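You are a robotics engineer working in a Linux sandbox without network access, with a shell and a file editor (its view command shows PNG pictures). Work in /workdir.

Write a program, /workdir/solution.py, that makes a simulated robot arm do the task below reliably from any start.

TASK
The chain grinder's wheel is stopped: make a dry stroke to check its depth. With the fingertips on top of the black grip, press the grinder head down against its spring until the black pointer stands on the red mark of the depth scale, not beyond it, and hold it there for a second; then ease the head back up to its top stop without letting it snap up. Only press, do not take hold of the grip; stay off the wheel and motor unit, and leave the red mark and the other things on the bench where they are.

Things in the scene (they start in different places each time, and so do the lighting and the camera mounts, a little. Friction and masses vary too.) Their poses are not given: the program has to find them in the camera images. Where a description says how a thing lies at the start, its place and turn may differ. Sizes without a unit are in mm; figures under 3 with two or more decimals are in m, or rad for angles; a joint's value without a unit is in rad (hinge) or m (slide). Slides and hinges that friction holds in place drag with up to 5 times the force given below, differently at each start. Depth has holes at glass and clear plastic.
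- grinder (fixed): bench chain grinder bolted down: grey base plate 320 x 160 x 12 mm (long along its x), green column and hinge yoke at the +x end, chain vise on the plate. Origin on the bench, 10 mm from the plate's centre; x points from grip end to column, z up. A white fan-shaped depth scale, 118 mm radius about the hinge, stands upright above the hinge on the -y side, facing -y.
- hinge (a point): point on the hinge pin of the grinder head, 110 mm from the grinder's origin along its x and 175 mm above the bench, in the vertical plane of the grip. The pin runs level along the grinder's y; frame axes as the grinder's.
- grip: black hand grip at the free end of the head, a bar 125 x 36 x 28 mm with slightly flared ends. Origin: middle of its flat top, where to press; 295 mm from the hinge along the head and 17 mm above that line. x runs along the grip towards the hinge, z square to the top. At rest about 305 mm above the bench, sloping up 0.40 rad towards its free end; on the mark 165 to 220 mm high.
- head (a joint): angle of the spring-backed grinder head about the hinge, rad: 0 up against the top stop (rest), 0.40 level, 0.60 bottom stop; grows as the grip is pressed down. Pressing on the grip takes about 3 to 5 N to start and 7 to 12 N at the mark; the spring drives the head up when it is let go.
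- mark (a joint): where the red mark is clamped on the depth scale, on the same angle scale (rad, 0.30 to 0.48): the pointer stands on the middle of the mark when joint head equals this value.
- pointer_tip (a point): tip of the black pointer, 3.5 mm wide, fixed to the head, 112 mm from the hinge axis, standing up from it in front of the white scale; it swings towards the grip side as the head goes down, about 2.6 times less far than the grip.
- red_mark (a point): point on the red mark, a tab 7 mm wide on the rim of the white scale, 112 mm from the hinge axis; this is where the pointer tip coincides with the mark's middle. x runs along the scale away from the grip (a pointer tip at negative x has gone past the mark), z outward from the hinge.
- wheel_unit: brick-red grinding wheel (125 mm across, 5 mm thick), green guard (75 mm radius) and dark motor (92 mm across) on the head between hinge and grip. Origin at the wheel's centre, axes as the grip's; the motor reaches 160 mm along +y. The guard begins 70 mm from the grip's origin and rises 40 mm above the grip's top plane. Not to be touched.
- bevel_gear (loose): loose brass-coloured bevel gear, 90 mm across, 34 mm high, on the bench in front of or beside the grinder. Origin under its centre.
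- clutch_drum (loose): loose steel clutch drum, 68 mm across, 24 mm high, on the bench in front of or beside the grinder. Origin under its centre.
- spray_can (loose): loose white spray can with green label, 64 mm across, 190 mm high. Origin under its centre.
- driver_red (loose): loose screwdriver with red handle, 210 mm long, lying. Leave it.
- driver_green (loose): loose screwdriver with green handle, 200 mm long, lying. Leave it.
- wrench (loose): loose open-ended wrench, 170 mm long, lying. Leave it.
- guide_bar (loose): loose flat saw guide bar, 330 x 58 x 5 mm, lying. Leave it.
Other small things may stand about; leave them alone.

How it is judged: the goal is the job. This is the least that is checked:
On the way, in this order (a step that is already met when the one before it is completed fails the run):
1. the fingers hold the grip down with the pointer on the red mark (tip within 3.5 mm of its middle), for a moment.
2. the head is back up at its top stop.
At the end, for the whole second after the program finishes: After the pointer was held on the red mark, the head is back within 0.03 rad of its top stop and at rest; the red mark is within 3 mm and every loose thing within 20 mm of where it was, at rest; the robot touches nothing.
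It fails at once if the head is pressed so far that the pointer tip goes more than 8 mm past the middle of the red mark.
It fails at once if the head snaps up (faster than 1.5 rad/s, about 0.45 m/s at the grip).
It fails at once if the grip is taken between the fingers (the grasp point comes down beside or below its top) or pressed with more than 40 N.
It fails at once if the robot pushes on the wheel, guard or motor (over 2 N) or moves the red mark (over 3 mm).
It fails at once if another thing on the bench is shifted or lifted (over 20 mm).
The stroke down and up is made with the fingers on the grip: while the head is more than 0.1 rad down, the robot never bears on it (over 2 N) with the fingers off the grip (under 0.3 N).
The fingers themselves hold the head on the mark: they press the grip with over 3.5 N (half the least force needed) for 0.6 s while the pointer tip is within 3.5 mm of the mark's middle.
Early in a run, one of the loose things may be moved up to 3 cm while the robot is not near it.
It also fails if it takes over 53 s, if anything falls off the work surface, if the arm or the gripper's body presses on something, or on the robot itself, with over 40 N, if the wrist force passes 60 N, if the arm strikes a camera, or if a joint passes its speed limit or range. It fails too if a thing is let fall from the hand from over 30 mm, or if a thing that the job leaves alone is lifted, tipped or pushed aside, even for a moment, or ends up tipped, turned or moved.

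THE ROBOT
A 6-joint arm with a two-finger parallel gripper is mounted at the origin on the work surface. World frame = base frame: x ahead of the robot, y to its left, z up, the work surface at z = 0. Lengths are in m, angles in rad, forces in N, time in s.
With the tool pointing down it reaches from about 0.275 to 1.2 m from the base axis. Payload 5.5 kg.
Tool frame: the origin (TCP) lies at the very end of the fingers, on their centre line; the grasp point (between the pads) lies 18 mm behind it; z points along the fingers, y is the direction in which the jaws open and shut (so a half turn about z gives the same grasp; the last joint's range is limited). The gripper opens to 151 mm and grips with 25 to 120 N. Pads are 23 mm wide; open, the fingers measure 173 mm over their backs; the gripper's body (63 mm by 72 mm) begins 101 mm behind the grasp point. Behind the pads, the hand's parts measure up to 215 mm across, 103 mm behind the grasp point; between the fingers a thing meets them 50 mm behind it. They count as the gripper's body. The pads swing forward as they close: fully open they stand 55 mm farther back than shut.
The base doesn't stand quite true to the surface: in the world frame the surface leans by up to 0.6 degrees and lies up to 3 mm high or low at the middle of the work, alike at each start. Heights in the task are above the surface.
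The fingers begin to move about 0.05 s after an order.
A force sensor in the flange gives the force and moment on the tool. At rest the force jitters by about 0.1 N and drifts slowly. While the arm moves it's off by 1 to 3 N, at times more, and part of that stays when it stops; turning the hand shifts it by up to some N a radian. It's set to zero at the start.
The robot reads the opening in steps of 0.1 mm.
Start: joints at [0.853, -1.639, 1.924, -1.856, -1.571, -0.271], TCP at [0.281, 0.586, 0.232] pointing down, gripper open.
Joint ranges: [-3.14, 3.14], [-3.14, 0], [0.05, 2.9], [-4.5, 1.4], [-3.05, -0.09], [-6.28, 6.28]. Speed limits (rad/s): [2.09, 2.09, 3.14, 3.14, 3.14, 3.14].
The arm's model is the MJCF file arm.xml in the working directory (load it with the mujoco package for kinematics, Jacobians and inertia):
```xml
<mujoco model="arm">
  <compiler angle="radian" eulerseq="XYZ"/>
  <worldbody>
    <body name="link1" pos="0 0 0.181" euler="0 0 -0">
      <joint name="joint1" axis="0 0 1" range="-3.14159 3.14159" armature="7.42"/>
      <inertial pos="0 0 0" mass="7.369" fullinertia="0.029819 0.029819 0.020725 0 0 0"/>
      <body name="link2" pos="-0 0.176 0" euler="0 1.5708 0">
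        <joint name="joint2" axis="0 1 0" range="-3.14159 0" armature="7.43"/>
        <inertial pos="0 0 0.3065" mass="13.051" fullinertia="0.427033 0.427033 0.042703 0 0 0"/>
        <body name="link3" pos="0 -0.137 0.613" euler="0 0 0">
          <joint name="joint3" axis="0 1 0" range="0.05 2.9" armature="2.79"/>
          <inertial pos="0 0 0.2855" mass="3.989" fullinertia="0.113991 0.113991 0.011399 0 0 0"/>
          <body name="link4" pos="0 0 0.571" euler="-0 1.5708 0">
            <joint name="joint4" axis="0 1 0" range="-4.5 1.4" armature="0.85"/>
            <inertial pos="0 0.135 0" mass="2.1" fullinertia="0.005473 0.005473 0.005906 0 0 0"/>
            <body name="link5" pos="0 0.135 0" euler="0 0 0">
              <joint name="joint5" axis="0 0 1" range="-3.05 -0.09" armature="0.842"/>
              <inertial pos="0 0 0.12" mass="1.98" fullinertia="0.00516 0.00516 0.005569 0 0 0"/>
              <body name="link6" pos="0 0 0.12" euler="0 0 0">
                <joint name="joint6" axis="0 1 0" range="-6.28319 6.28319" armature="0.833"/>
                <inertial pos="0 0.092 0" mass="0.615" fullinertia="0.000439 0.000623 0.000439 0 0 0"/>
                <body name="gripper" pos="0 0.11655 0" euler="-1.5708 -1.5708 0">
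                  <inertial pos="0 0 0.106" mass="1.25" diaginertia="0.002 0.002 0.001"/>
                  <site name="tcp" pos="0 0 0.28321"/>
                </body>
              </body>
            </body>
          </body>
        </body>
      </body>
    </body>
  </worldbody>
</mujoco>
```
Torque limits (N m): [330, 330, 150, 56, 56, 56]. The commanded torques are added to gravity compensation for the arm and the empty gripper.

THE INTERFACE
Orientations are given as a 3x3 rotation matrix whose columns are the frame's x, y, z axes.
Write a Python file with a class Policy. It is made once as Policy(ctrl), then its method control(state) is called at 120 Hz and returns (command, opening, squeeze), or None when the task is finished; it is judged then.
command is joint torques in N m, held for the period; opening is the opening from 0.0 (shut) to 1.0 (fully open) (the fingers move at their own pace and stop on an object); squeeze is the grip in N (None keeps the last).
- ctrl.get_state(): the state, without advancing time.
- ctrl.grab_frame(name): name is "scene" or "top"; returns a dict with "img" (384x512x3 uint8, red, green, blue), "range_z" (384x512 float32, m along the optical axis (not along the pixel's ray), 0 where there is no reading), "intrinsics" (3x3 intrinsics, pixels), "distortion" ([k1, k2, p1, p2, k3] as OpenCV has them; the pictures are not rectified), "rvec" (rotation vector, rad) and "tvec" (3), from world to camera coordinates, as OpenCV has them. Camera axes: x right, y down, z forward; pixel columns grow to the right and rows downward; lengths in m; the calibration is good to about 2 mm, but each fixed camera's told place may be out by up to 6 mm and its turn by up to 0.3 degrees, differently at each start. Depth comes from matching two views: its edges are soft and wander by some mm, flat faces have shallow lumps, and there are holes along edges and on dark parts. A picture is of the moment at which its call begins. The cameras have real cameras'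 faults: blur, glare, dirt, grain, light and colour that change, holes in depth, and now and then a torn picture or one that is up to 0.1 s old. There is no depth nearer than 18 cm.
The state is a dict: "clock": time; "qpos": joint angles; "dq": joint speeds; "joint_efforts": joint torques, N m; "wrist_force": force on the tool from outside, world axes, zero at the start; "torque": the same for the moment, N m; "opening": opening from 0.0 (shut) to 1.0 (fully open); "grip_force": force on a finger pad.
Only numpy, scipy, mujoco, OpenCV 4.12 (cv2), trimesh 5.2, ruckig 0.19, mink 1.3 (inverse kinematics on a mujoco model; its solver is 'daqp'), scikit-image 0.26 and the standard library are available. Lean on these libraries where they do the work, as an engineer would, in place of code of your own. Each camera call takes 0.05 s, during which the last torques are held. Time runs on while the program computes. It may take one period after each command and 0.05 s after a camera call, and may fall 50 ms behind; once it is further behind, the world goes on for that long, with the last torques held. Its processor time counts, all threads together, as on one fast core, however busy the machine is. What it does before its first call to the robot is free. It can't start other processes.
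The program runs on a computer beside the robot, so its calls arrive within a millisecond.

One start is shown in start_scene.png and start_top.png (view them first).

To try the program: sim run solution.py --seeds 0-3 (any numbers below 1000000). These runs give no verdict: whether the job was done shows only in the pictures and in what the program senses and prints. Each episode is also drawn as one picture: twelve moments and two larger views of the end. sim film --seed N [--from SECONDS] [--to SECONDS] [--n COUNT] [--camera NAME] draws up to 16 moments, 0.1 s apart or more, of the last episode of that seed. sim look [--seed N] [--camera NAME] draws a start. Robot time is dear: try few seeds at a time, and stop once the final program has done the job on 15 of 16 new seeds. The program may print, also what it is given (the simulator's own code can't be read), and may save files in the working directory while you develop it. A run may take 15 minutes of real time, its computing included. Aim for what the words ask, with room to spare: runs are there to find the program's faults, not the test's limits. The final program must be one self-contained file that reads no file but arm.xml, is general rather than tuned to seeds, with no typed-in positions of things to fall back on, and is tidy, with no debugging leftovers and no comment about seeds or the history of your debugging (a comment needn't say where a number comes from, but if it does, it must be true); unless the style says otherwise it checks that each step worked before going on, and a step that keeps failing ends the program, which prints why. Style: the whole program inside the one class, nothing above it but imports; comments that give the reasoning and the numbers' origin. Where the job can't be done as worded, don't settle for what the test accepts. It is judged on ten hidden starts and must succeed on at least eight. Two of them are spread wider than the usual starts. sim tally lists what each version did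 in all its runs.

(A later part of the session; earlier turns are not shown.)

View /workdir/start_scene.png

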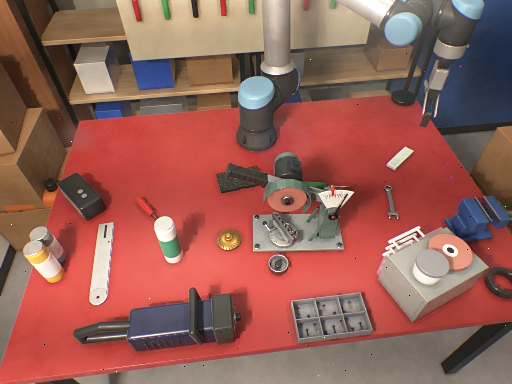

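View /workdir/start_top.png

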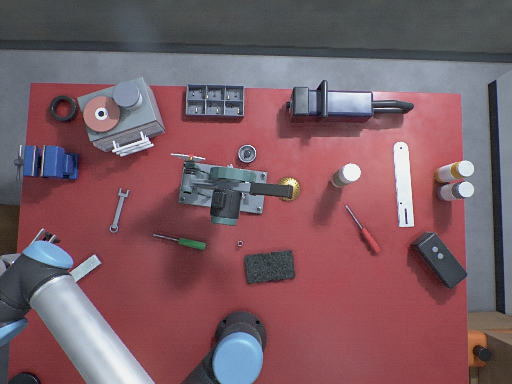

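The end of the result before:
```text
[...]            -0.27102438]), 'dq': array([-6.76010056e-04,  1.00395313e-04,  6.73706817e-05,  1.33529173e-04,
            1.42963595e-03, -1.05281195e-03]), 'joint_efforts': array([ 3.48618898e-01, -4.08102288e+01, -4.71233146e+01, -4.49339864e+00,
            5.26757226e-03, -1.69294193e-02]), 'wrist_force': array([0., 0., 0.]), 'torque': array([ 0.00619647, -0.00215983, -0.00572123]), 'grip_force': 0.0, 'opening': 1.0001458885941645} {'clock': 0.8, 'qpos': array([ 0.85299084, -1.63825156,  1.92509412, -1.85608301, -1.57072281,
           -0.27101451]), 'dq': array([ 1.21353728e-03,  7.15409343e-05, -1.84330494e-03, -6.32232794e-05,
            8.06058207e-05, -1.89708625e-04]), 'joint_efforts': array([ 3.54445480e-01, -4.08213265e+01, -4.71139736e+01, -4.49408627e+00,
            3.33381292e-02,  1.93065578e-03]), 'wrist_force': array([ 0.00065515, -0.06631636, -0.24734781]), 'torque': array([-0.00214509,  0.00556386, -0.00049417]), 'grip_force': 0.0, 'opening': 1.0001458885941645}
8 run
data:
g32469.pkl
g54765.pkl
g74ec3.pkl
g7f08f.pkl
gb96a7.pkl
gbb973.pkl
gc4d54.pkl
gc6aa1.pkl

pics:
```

```bash
cd /workdir/data; i=0; for h in 74ec3 54765 7f08f c6aa1 bb973 b96a7 32469 c4d54; do mv g$h.pkl s$i.pkl; i=$((i+1)); done; cd ..; cat > v.py <<'E'
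import pickle,cv2,numpy as np
np.set_printoptions(precision=4,suppress=True)
D=[pickle.load(open(f'data/s{i}.pkl','rb')) for i in range(8)]
for n in ['scene','top']:
    ims=[d[n][0]['img'] for d in D]
    cv2.imwrite(f'pics/all_{n}.png',np.vstack([np.hstack(ims[:3]),np.hstack(ims[3:6]),np.hstack(ims[6:]+[ims[0]*0])])[...,::-1])
    for d in D:
        f=d[n][0];R=cv2.Rodrigues(np.array(f['rvec']))[0]
        print(n,f['intrinsics'].ravel()[[0,4,2,5]],f['distortion'],-R.T@f['tvec'],R[2])
E
python3 v.py; ls pics
```

View /workdir/pics/all_scene.png

View /workdir/pics/all_top.png

```text
scene [369.456 369.456 255.5   191.5  ] [-0.  0.  0.  0.  0.] [ 1.3011 -0.1282  1.1424] [-0.638   0.0674 -0.7671]
scene [369.456 369.456 255.5   191.5  ] [-0.  0.  0.  0.  0.] [ 1.3041 -0.1496  1.104 ] [-0.6492  0.0928 -0.7549]
scene [369.456 369.456 255.5   191.5  ] [-0.  0.  0.  0.  0.] [ 1.3205 -0.122   1.1283] [-0.6431  0.0516 -0.764 ]
scene [369.456 369.456 255.5   191.5  ] [-0.  0.  0.  0.  0.] [ 1.3197 -0.1375  1.1295] [-0.6413  0.0623 -0.7647]
scene [369.456 369.456 255.5   191.5  ] [-0.  0.  0.  0.  0.] [ 1.3173 -0.1124  1.1291] [-0.6584  0.066  -0.7498]
scene [369.456 369.456 255.5   191.5  ] [-0.  0.  0.  0.  0.] [ 1.3075 -0.1404  1.1283] [-0.641   0.0703 -0.7643]
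scene [369.456 369.456 255.5   191.5  ] [-0.  0.  0.  0.  0.] [ 1.3028 -0.134   1.1349] [-0.6391  0.0778 -0.7652]
scene [369.456 369.456 255.5   191.5  ] [-0.  0.  0.  0.  0.] [ 1.2956 -0.1454  1.1033] [-0.6454  0.0714 -0.7605]
top [370.9653 371.0987 257.036  191.5747] [ 0.0087 -0.0566 -0.0003  0.0001  0.0376] [ 0.3861 -0.0564  1.3816] [ 0.1087 -0.0032 -0.9941]
top [370.9653 371.0987 257.036  191.5747] [ 0.0087 -0.0566 -0.0003  0.0001  0.0376] [ 0.3685 -0.0458  1.4026] [ 0.1176  0.0003 -0.9931]
top [370.9653 371.0987 257.036  191.5747] [ 0.0087 -0.0566 -0.0003  0.0001  0.0376] [ 0.3799 -0.0288  1.4079] [ 0.1135 -0.024  -0.9932]
top [370.9653 371.0987 257.036  191.5747] [ 0.0087 -0.0566 -0.0003  0.0001  0.0376] [ 0.3929 -0.0456  1.4089] [ 0.0846  0.0088 -0.9964]
top [370.9653 371.0987 257.036  191.5747] [ 0.0087 -0.0566 -0.0003  0.0001  0.0376] [ 0.3695 -0.0589  1.406 ] [ 0.1204  0.0144 -0.9926]
top [370.9653 371.0987 257.036  191.5747] [ 0.0087 -0.0566 -0.0003  0.0001  0.0376] [ 0.3785 -0.0339  1.3937] [ 0.1042 -0.0185 -0.9944]
top [370.9653 371.0987 257.036  191.5747] [ 0.0087 -0.0566 -0.0003  0.0001  0.0376] [ 0.4057 -0.0599  1.3963] [ 0.0934 -0.0024 -0.9956]
top [370.9653 371.0987 257.036  191.5747] [ 0.0087 -0.0566 -0.0003  0.0001  0.0376] [ 0.3654 -0.0552  1.3866] [ 0.1207  0.0152 -0.9926]
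all_scene.png
all_top.png
```

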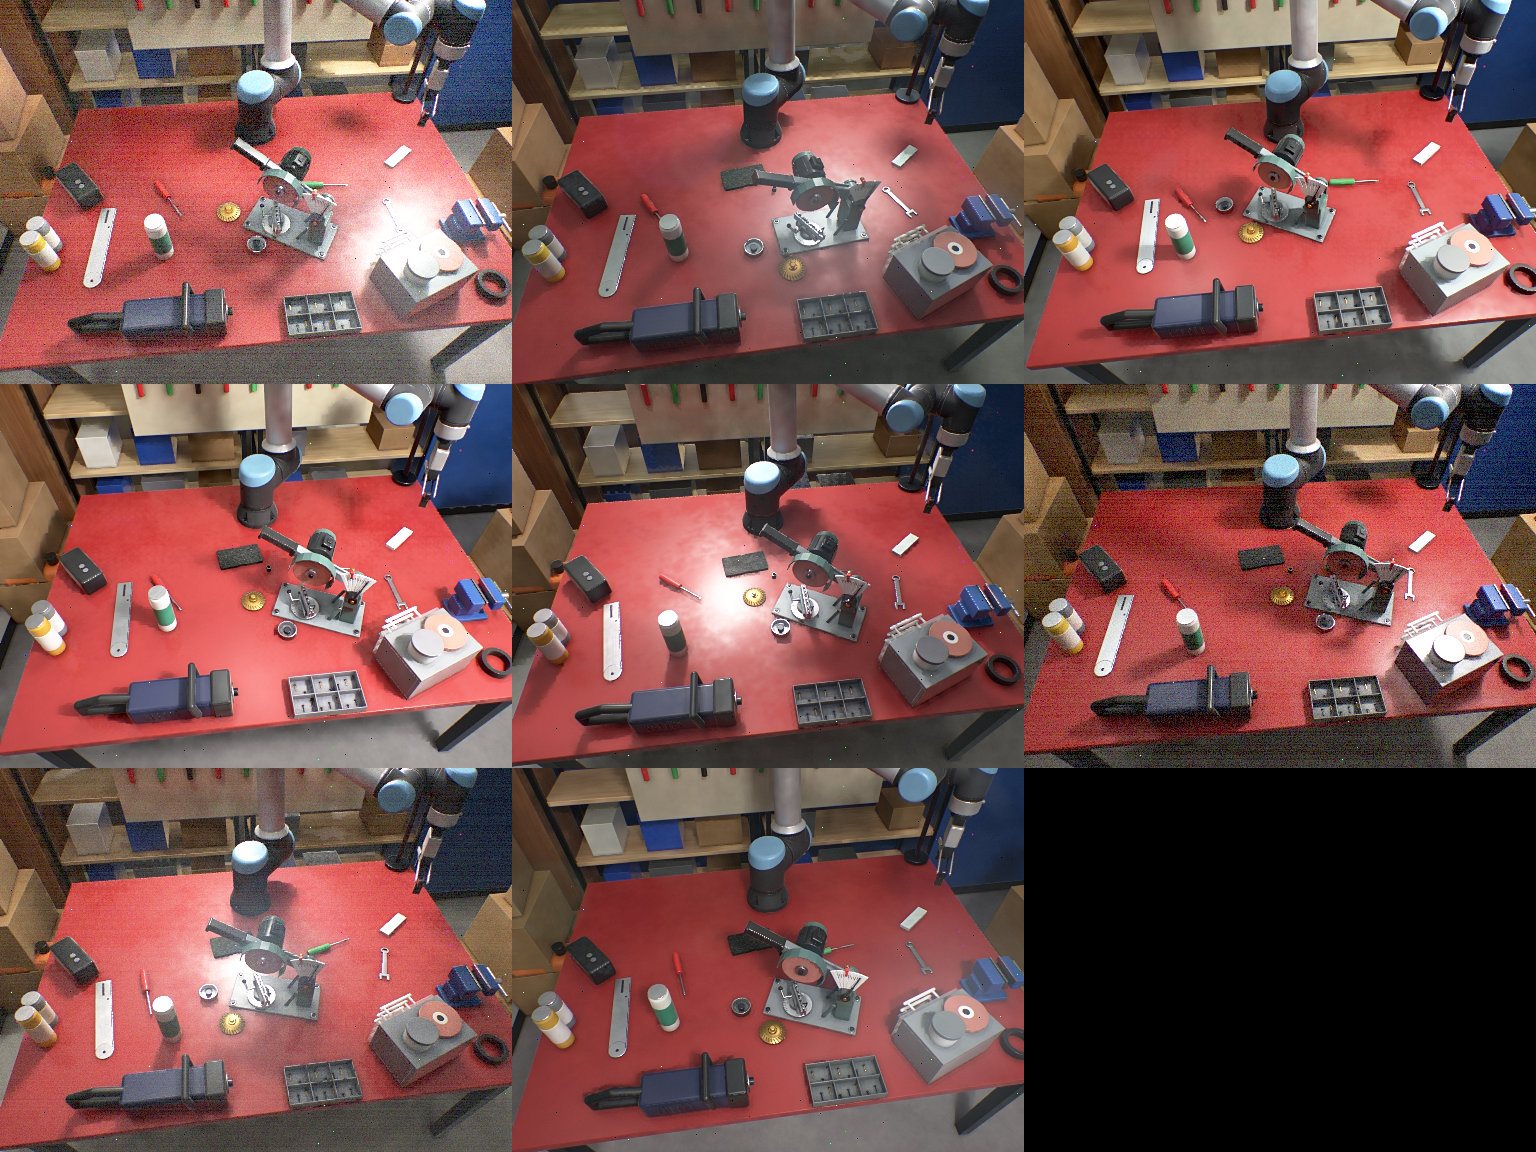

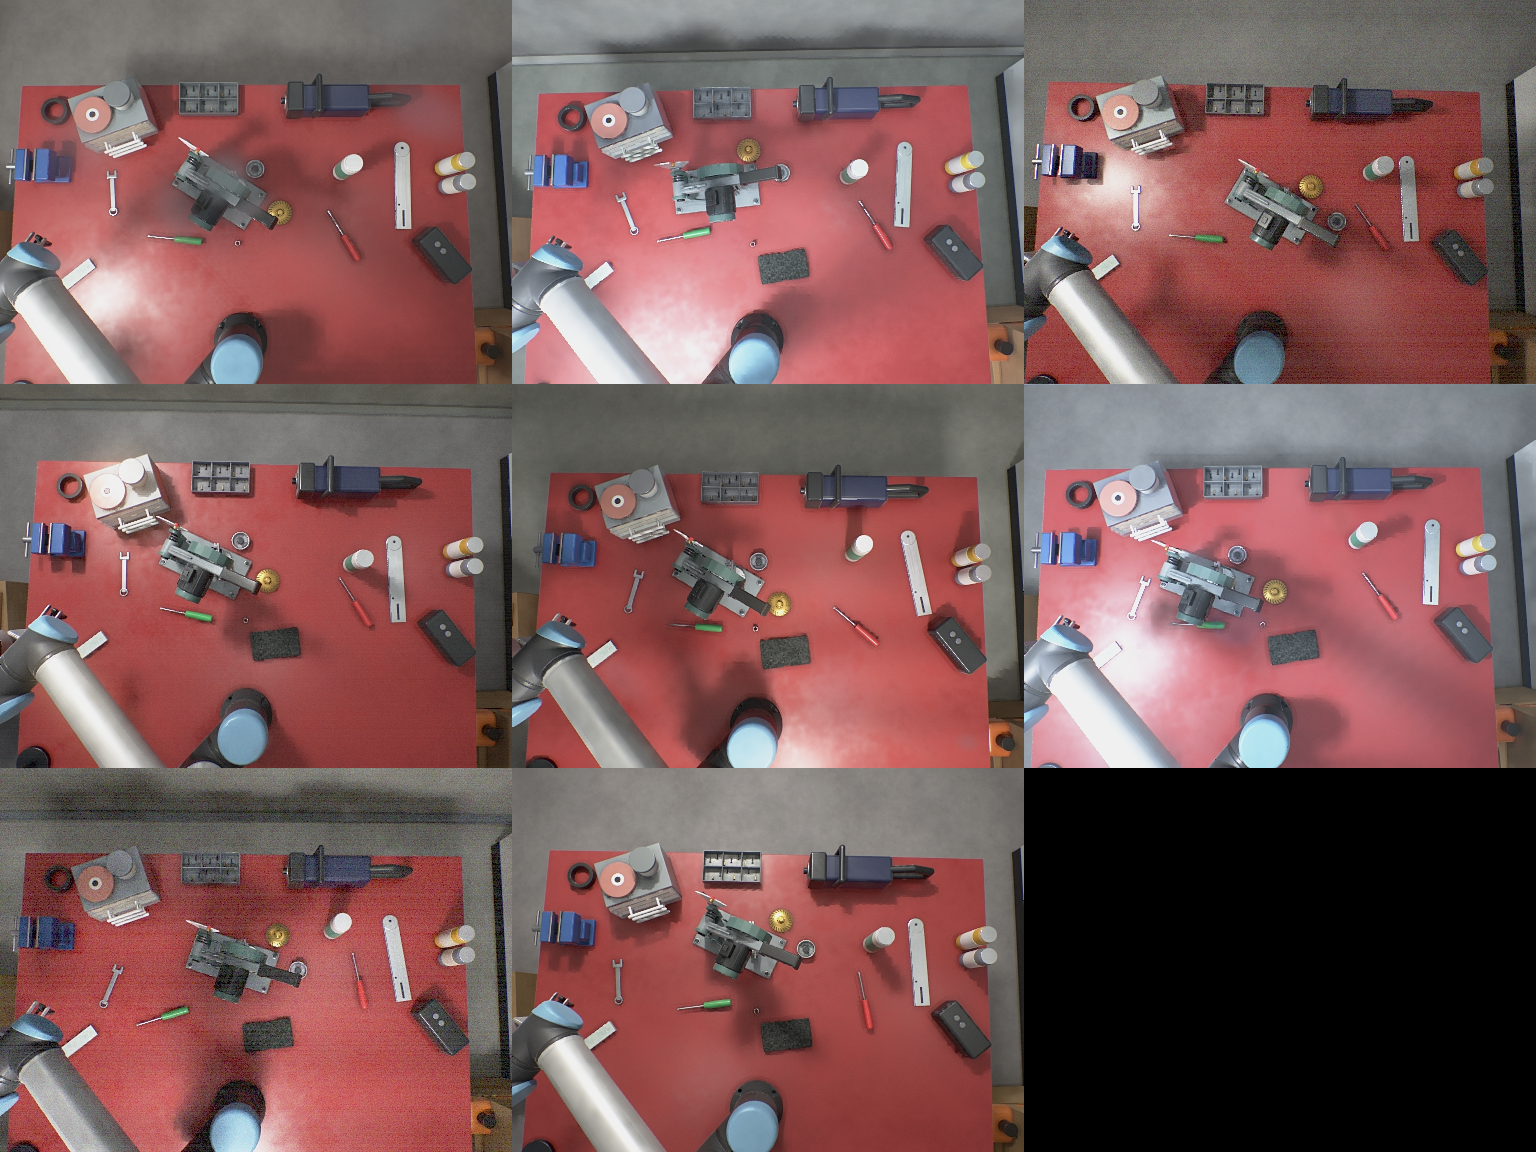

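```bash
cd /workdir; cat > common.py <<'E'
import pickle,cv2,numpy as np
np.set_printoptions(precision=4,suppress=True,linewidth=200)
def load(i): return pickle.load(open(f'data/s{i}.pkl','rb'))
def cloud(f,z):
    v,u=np.mgrid[:384,:512]
    n=cv2.undistortPoints(np.stack([u,v],-1).reshape(-1,1,2).astype(float),f['intrinsics'],np.array(f['distortion'])).reshape(384,512,2)
    R=cv2.Rodrigues(np.array(f['rvec']))[0]
    P=np.dstack([n*z[...,None],z])
    return (P-f['tvec'])@R
def med(fs):
    import warnings; warnings.simplefilter('ignore')
    z=np.array([f['range_z'] for f in fs]); z[z==0]=np.nan
    return np.nanmedian(z,0)
def proj(f,P):
    return cv2.projectPoints(np.array(P,float).reshape(-1,3),np.array(f['rvec']),np.array(f['tvec']),f['intrinsics'],np.array(f['distortion']))[0].reshape(np.shape(P)[:-1]+(2,))
def grid(ims,n):
    ims=list(ims)
    while len(ims)%n: ims.append(ims[0]*0)
    return np.vstack([np.hstack(ims[i:i+n]) for i in range(0,len(ims),n)])
E
cat > v.py <<'E'
from common import *
C=[(322,205),(347,192),(293,190),(356,200),(340,205),(365,192),(308,200),(336,210)]
o=[];o2=[];o3=[]
for i in range(8):
    d=load(i); im=np.mean([f['img'] for f in d['scene']],0).astype(np.uint8)
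    u,v=C[i]
    o.append(cv2.resize(im[v-27:v+37,u-32:u+32],None,fx=6,fy=6,interpolation=cv2.INTER_CUBIC))
    o2.append(cv2.resize(im[v-75:v+65,u-120:u+30],None,fx=5,fy=5,interpolation=cv2.INTER_CUBIC))
    for n in ['top','scene']:
        P=cloud(d[n][0],med(d[n]))
        h=cv2.applyColorMap(np.clip(np.nan_to_num(P[...,2])/0.35*255,0,255).astype(np.uint8),cv2.COLORMAP_TURBO); h[np.isnan(P[...,2])]=255
        o3.append(cv2.resize(h[120:270,140:330] if n=='top' else h[120:270,195:385],None,fx=2,fy=2,interpolation=0))
cv2.imwrite('pics/a.png',grid(o,4)[...,::-1])
cv2.imwrite('pics/b.png',grid([o2[k] for k in (1,3,4,7)],2)[...,::-1])
cv2.imwrite('pics/c.png',grid(o3,4))
E
python3 v.py; sim look --seed 3; sim look --seed 3 --camera foo
```

View /workdir/pics/a.png

View /workdir/pics/b.png

View /workdir/pics/c.png

```text
picture: /workdir/pics/look_1.png
refused: cameras: scene, top
```

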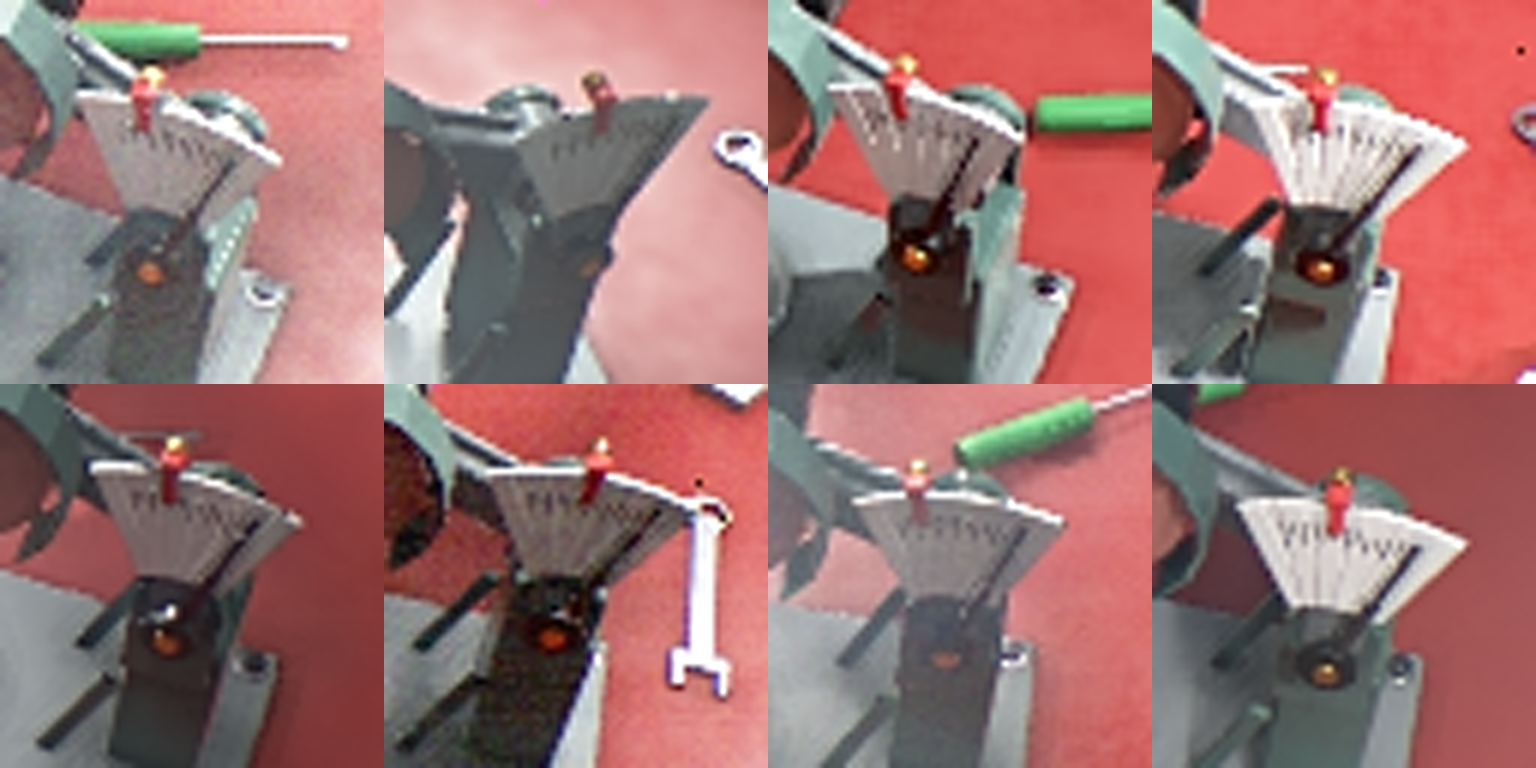

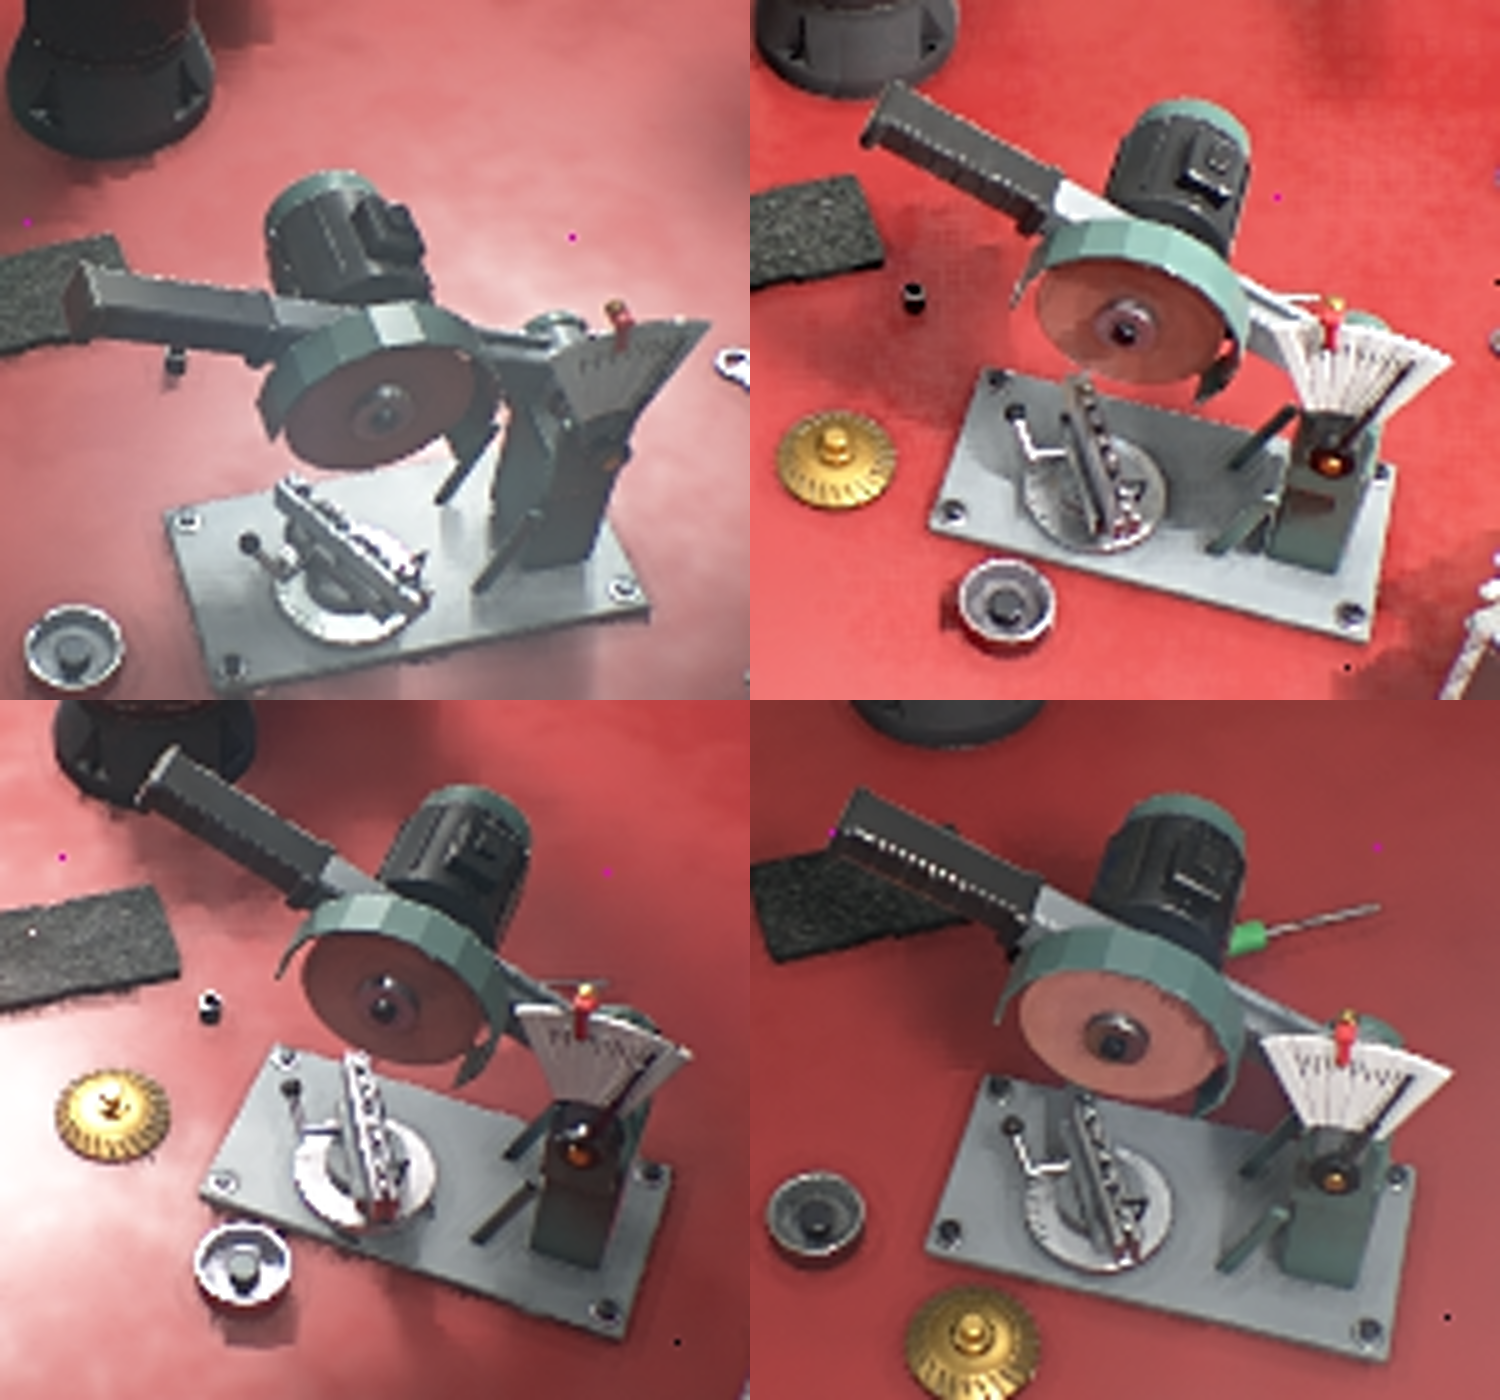

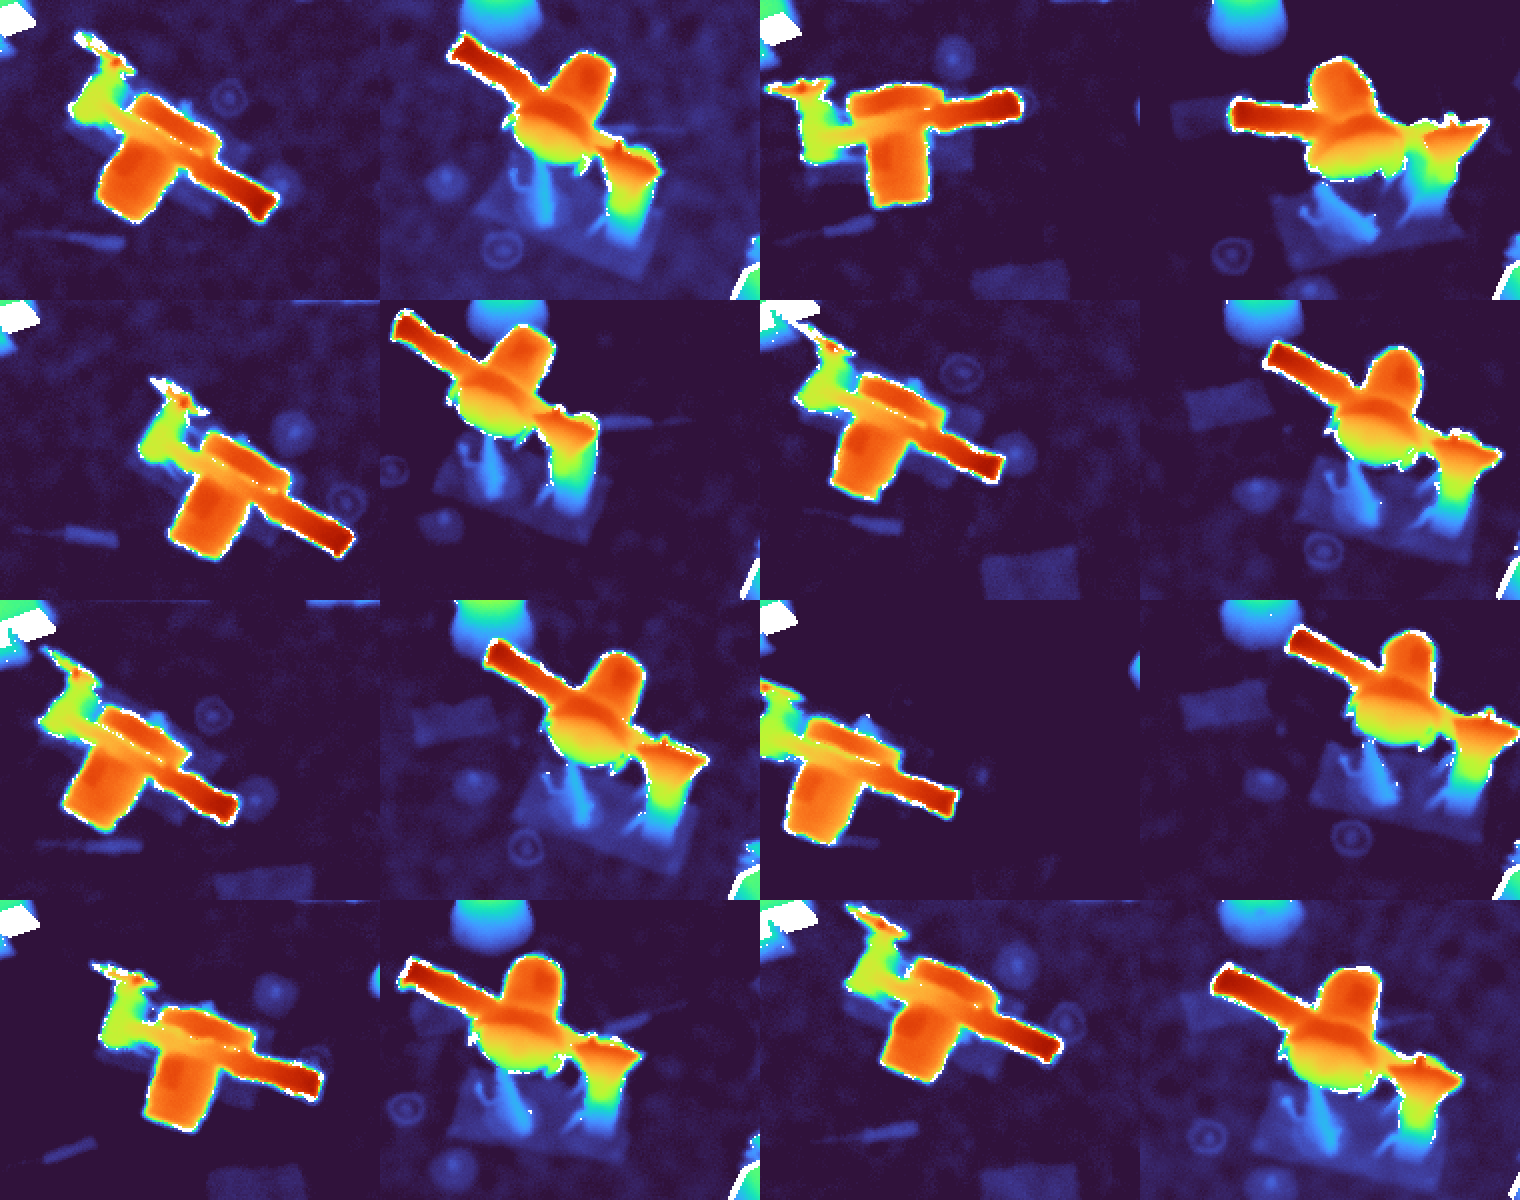

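```bash
cd /workdir; python3 -c "import matplotlib; print('mpl')"; cat > fit0.py <<'E'
from common import *
from scipy.optimize import least_squares
from scipy import ndimage as ni
def rz(a): return np.array([[np.cos(a),-np.sin(a),0],[np.sin(a),np.cos(a),0],[0,0,1]])
c,s=np.cos(.4),np.sin(.4)
H=np.array([[c,0,s],[0,1,0],[-s,0,c]])
def box(p,c,h):
    q=np.abs(p-c)-h; return np.linalg.norm(np.maximum(q,0),axis=1)+np.minimum(q.max(1),0)
def cyl(p,cx,cz,r,y0,y1):
    q=np.c_[np.hypot(p[:,0]-cx,p[:,2]-cz)-r,np.abs(p[:,1]-(y0+y1)/2)-(y1-y0)/2]; return np.linalg.norm(np.maximum(q,0),axis=1)+np.minimum(q.max(1),0)
def sdf(P,x,g):
    p=(P-x[:3])@rz(x[3])@H
    return np.min([box(p,[-.295,0,.003],[.0625,.018,.014]),cyl(p,g[0],g[1],.075,g[2],g[3]),cyl(p,g[0],g[1],.046,0.015,g[4]),box(p,[-.12,0,0],[.12,.015,.01])],0)
g=[-.15,-.018,-.05,-.02,.125]
if __name__=='__main__':
  poses={};ims=[]
  for i in range(8):
    d=load(i)
    for n in ['top','scene']:
        z=med(d[n]);P=cloud(d[n][0],z)
        zz=np.nan_to_num(z); ok=(ni.maximum_filter(zz,3)-ni.minimum_filter(zz,3)<.02)&(zz>0)
        T=P[ok&(np.abs(P[...,2])<.02)&(P[...,0]>.1)&(P[...,0]<.85)&(np.abs(P[...,1])<.6)]
        A=np.c_[T[:,0]-.55,T[:,1],np.ones(len(T))]
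        pl=least_squares(lambda k:A@k-T[:,2],[0,0,0],loss='cauchy',f_scale=.002).x
        Q=P[ok&(P[...,2]>.2)&(P[...,2]<.36)&(P[...,0]>.3)&(P[...,0]<.74)&(np.abs(P[...,1])<.33)]
        if n=='top':
            G=Q[Q[:,2]>.31].mean(0); v=Q.mean(0)-G; yaw=np.arctan2(v[1],v[0])
            x=np.r_[G[:2]+.29*np.array([np.cos(yaw),np.sin(yaw)]),.175,yaw]
        for fs in (.01,.002): x=least_squares(lambda x:sdf(Q,x,g),x,loss='cauchy',f_scale=fs).x
        print(i,n,x,pl,x[2]-pl@[x[0]-.55,x[1],1],np.median(np.abs(sdf(Q,x,g))))
        poses[i,n]=x
        L=(P[ok]-x[:3])@rz(x[3]); L=L[(L[:,0]>-.36)&(L[:,0]<.1)&(np.abs(L[:,1])<.16)&(L[:,2]<.2)]
        ims.append((n,L))
  pickle.dump(poses,open('data/poses0.pkl','wb'))
  out=[]
  for a,b,off,sel in [(0,2,(.37,.19),lambda L:L),(0,1,(.37,.19),lambda L:L[L[:,2]>-.02]),(1,2,(.2,.19),lambda L:L[L[:,0]>-.05]),(1,2,(.2,.19),lambda L:(L@H)[(L[:,0]<-.07)&(L[:,2]>-.05)])]:
    im=np.full((608,768,3),255,np.uint8)
    for t in np.arange(-.4,.4,.02):
        col=(150,)*3 if abs(t*10-round(t*10))<.01 else (225,)*3
        cv2.line(im,(int((t+off[0])*1600),0),(int((t+off[0])*1600),999),col);cv2.line(im,(0,int((off[1]-t)*1600)),(999,int((off[1]-t)*1600)),col)
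    for n,L in ims:
        L=sel(L)
        u=((L[:,a]+off[0])*1600).astype(int).clip(0,767);v=((off[1]-L[:,b])*1600).astype(int).clip(0,607)
        im[v,u]=(255,0,0) if n=='top' else (0,0,255)
    out.append(im)
  cv2.imwrite('pics/a.png',grid(out,2))
E
python3 fit0.py
```

View /workdir/pics/a.png

View /workdir/pics/look_1.png

```text
0 top [0.5861 0.1922 0.1993 1.0114] [0.0057 0.001  0.0031] 0.1958054573731377 0.002306863669236589
0 scene [0.5702 0.2046 0.2022 1.0942] [0.0029 0.0033 0.0075] 0.1939310116356837 0.003983758795460951
1 top [0.5336 0.2702 0.1967 1.6506] [ 0.0058  0.0037 -0.0002] 0.19597364076574814 0.002445649972769659
1 scene [0.5147 0.2574 0.1928 1.7101] [ 0.0084  0.0027 -0.0019] 0.19430948547592494 0.002965502632640952
2 top [0.5183 0.0887 0.1988 1.0751] [ 0.0097 -0.0004  0.0024] 0.19676824742104557 0.002412882243057146
2 scene [0.5074 0.0925 0.1942 1.1034] [ 0.0081  0.0046 -0.0012] 0.1953858662833625 0.004357907029093256
3 top [0.5804 0.2836 0.1977 1.1451] [ 0.0064 -0.0036  0.001 ] 0.19756021116408384 0.00240247989560329
3 scene [0.5809 0.2881 0.1958 1.1837] [ 0.0087 -0.0019  0.0017] 0.19436613013099824 0.004170626974853234
4 top [0.5571 0.2727 0.1959 1.0869] [ 0.0046 -0.0008 -0.0001] 0.19614730471125183 0.0029916957402683093
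4 scene [0.5586 0.2762 0.197  1.1046] [0.0054 0.0008 0.0039] 0.1927911811142861 0.00451500033315166
5 top [0.5181 0.3412 0.1875 1.2164] [ 0.0061 -0.0002 -0.0096] 0.19734095841410712 0.00265327545626747
5 scene [0.513  0.3372 0.1967 1.2579] [ 0.0039 -0.0012  0.0006] 0.19670214469684028 0.003978503895377761
6 top [0.5407 0.1507 0.1945 1.278 ] [ 0.0075 -0.0052 -0.003 ] 0.19829823907130845 0.0025461606153386867
6 scene [0.5437 0.1571 0.1961 1.3156] [ 0.0092 -0.0007  0.0027] 0.19358185823423021 0.004401728211841833
7 top [0.6159 0.1995 0.1992 1.1823] [ 0.0098 -0.0009  0.0028] 0.19590460423114628 0.0027292936680984575
7 scene [0.6182 0.2062 0.2019 1.1918] [0.0036 0.0004 0.0061] 0.19554531898717975 0.0037340683197254147
Traceback (most recent call last):
  File "<string>", line 1, in <module>
    import matplotlib; print('mpl')
    ^^^^^^^^^^^^^^^^^
ModuleNotFoundError: No module named 'matplotlib'
```

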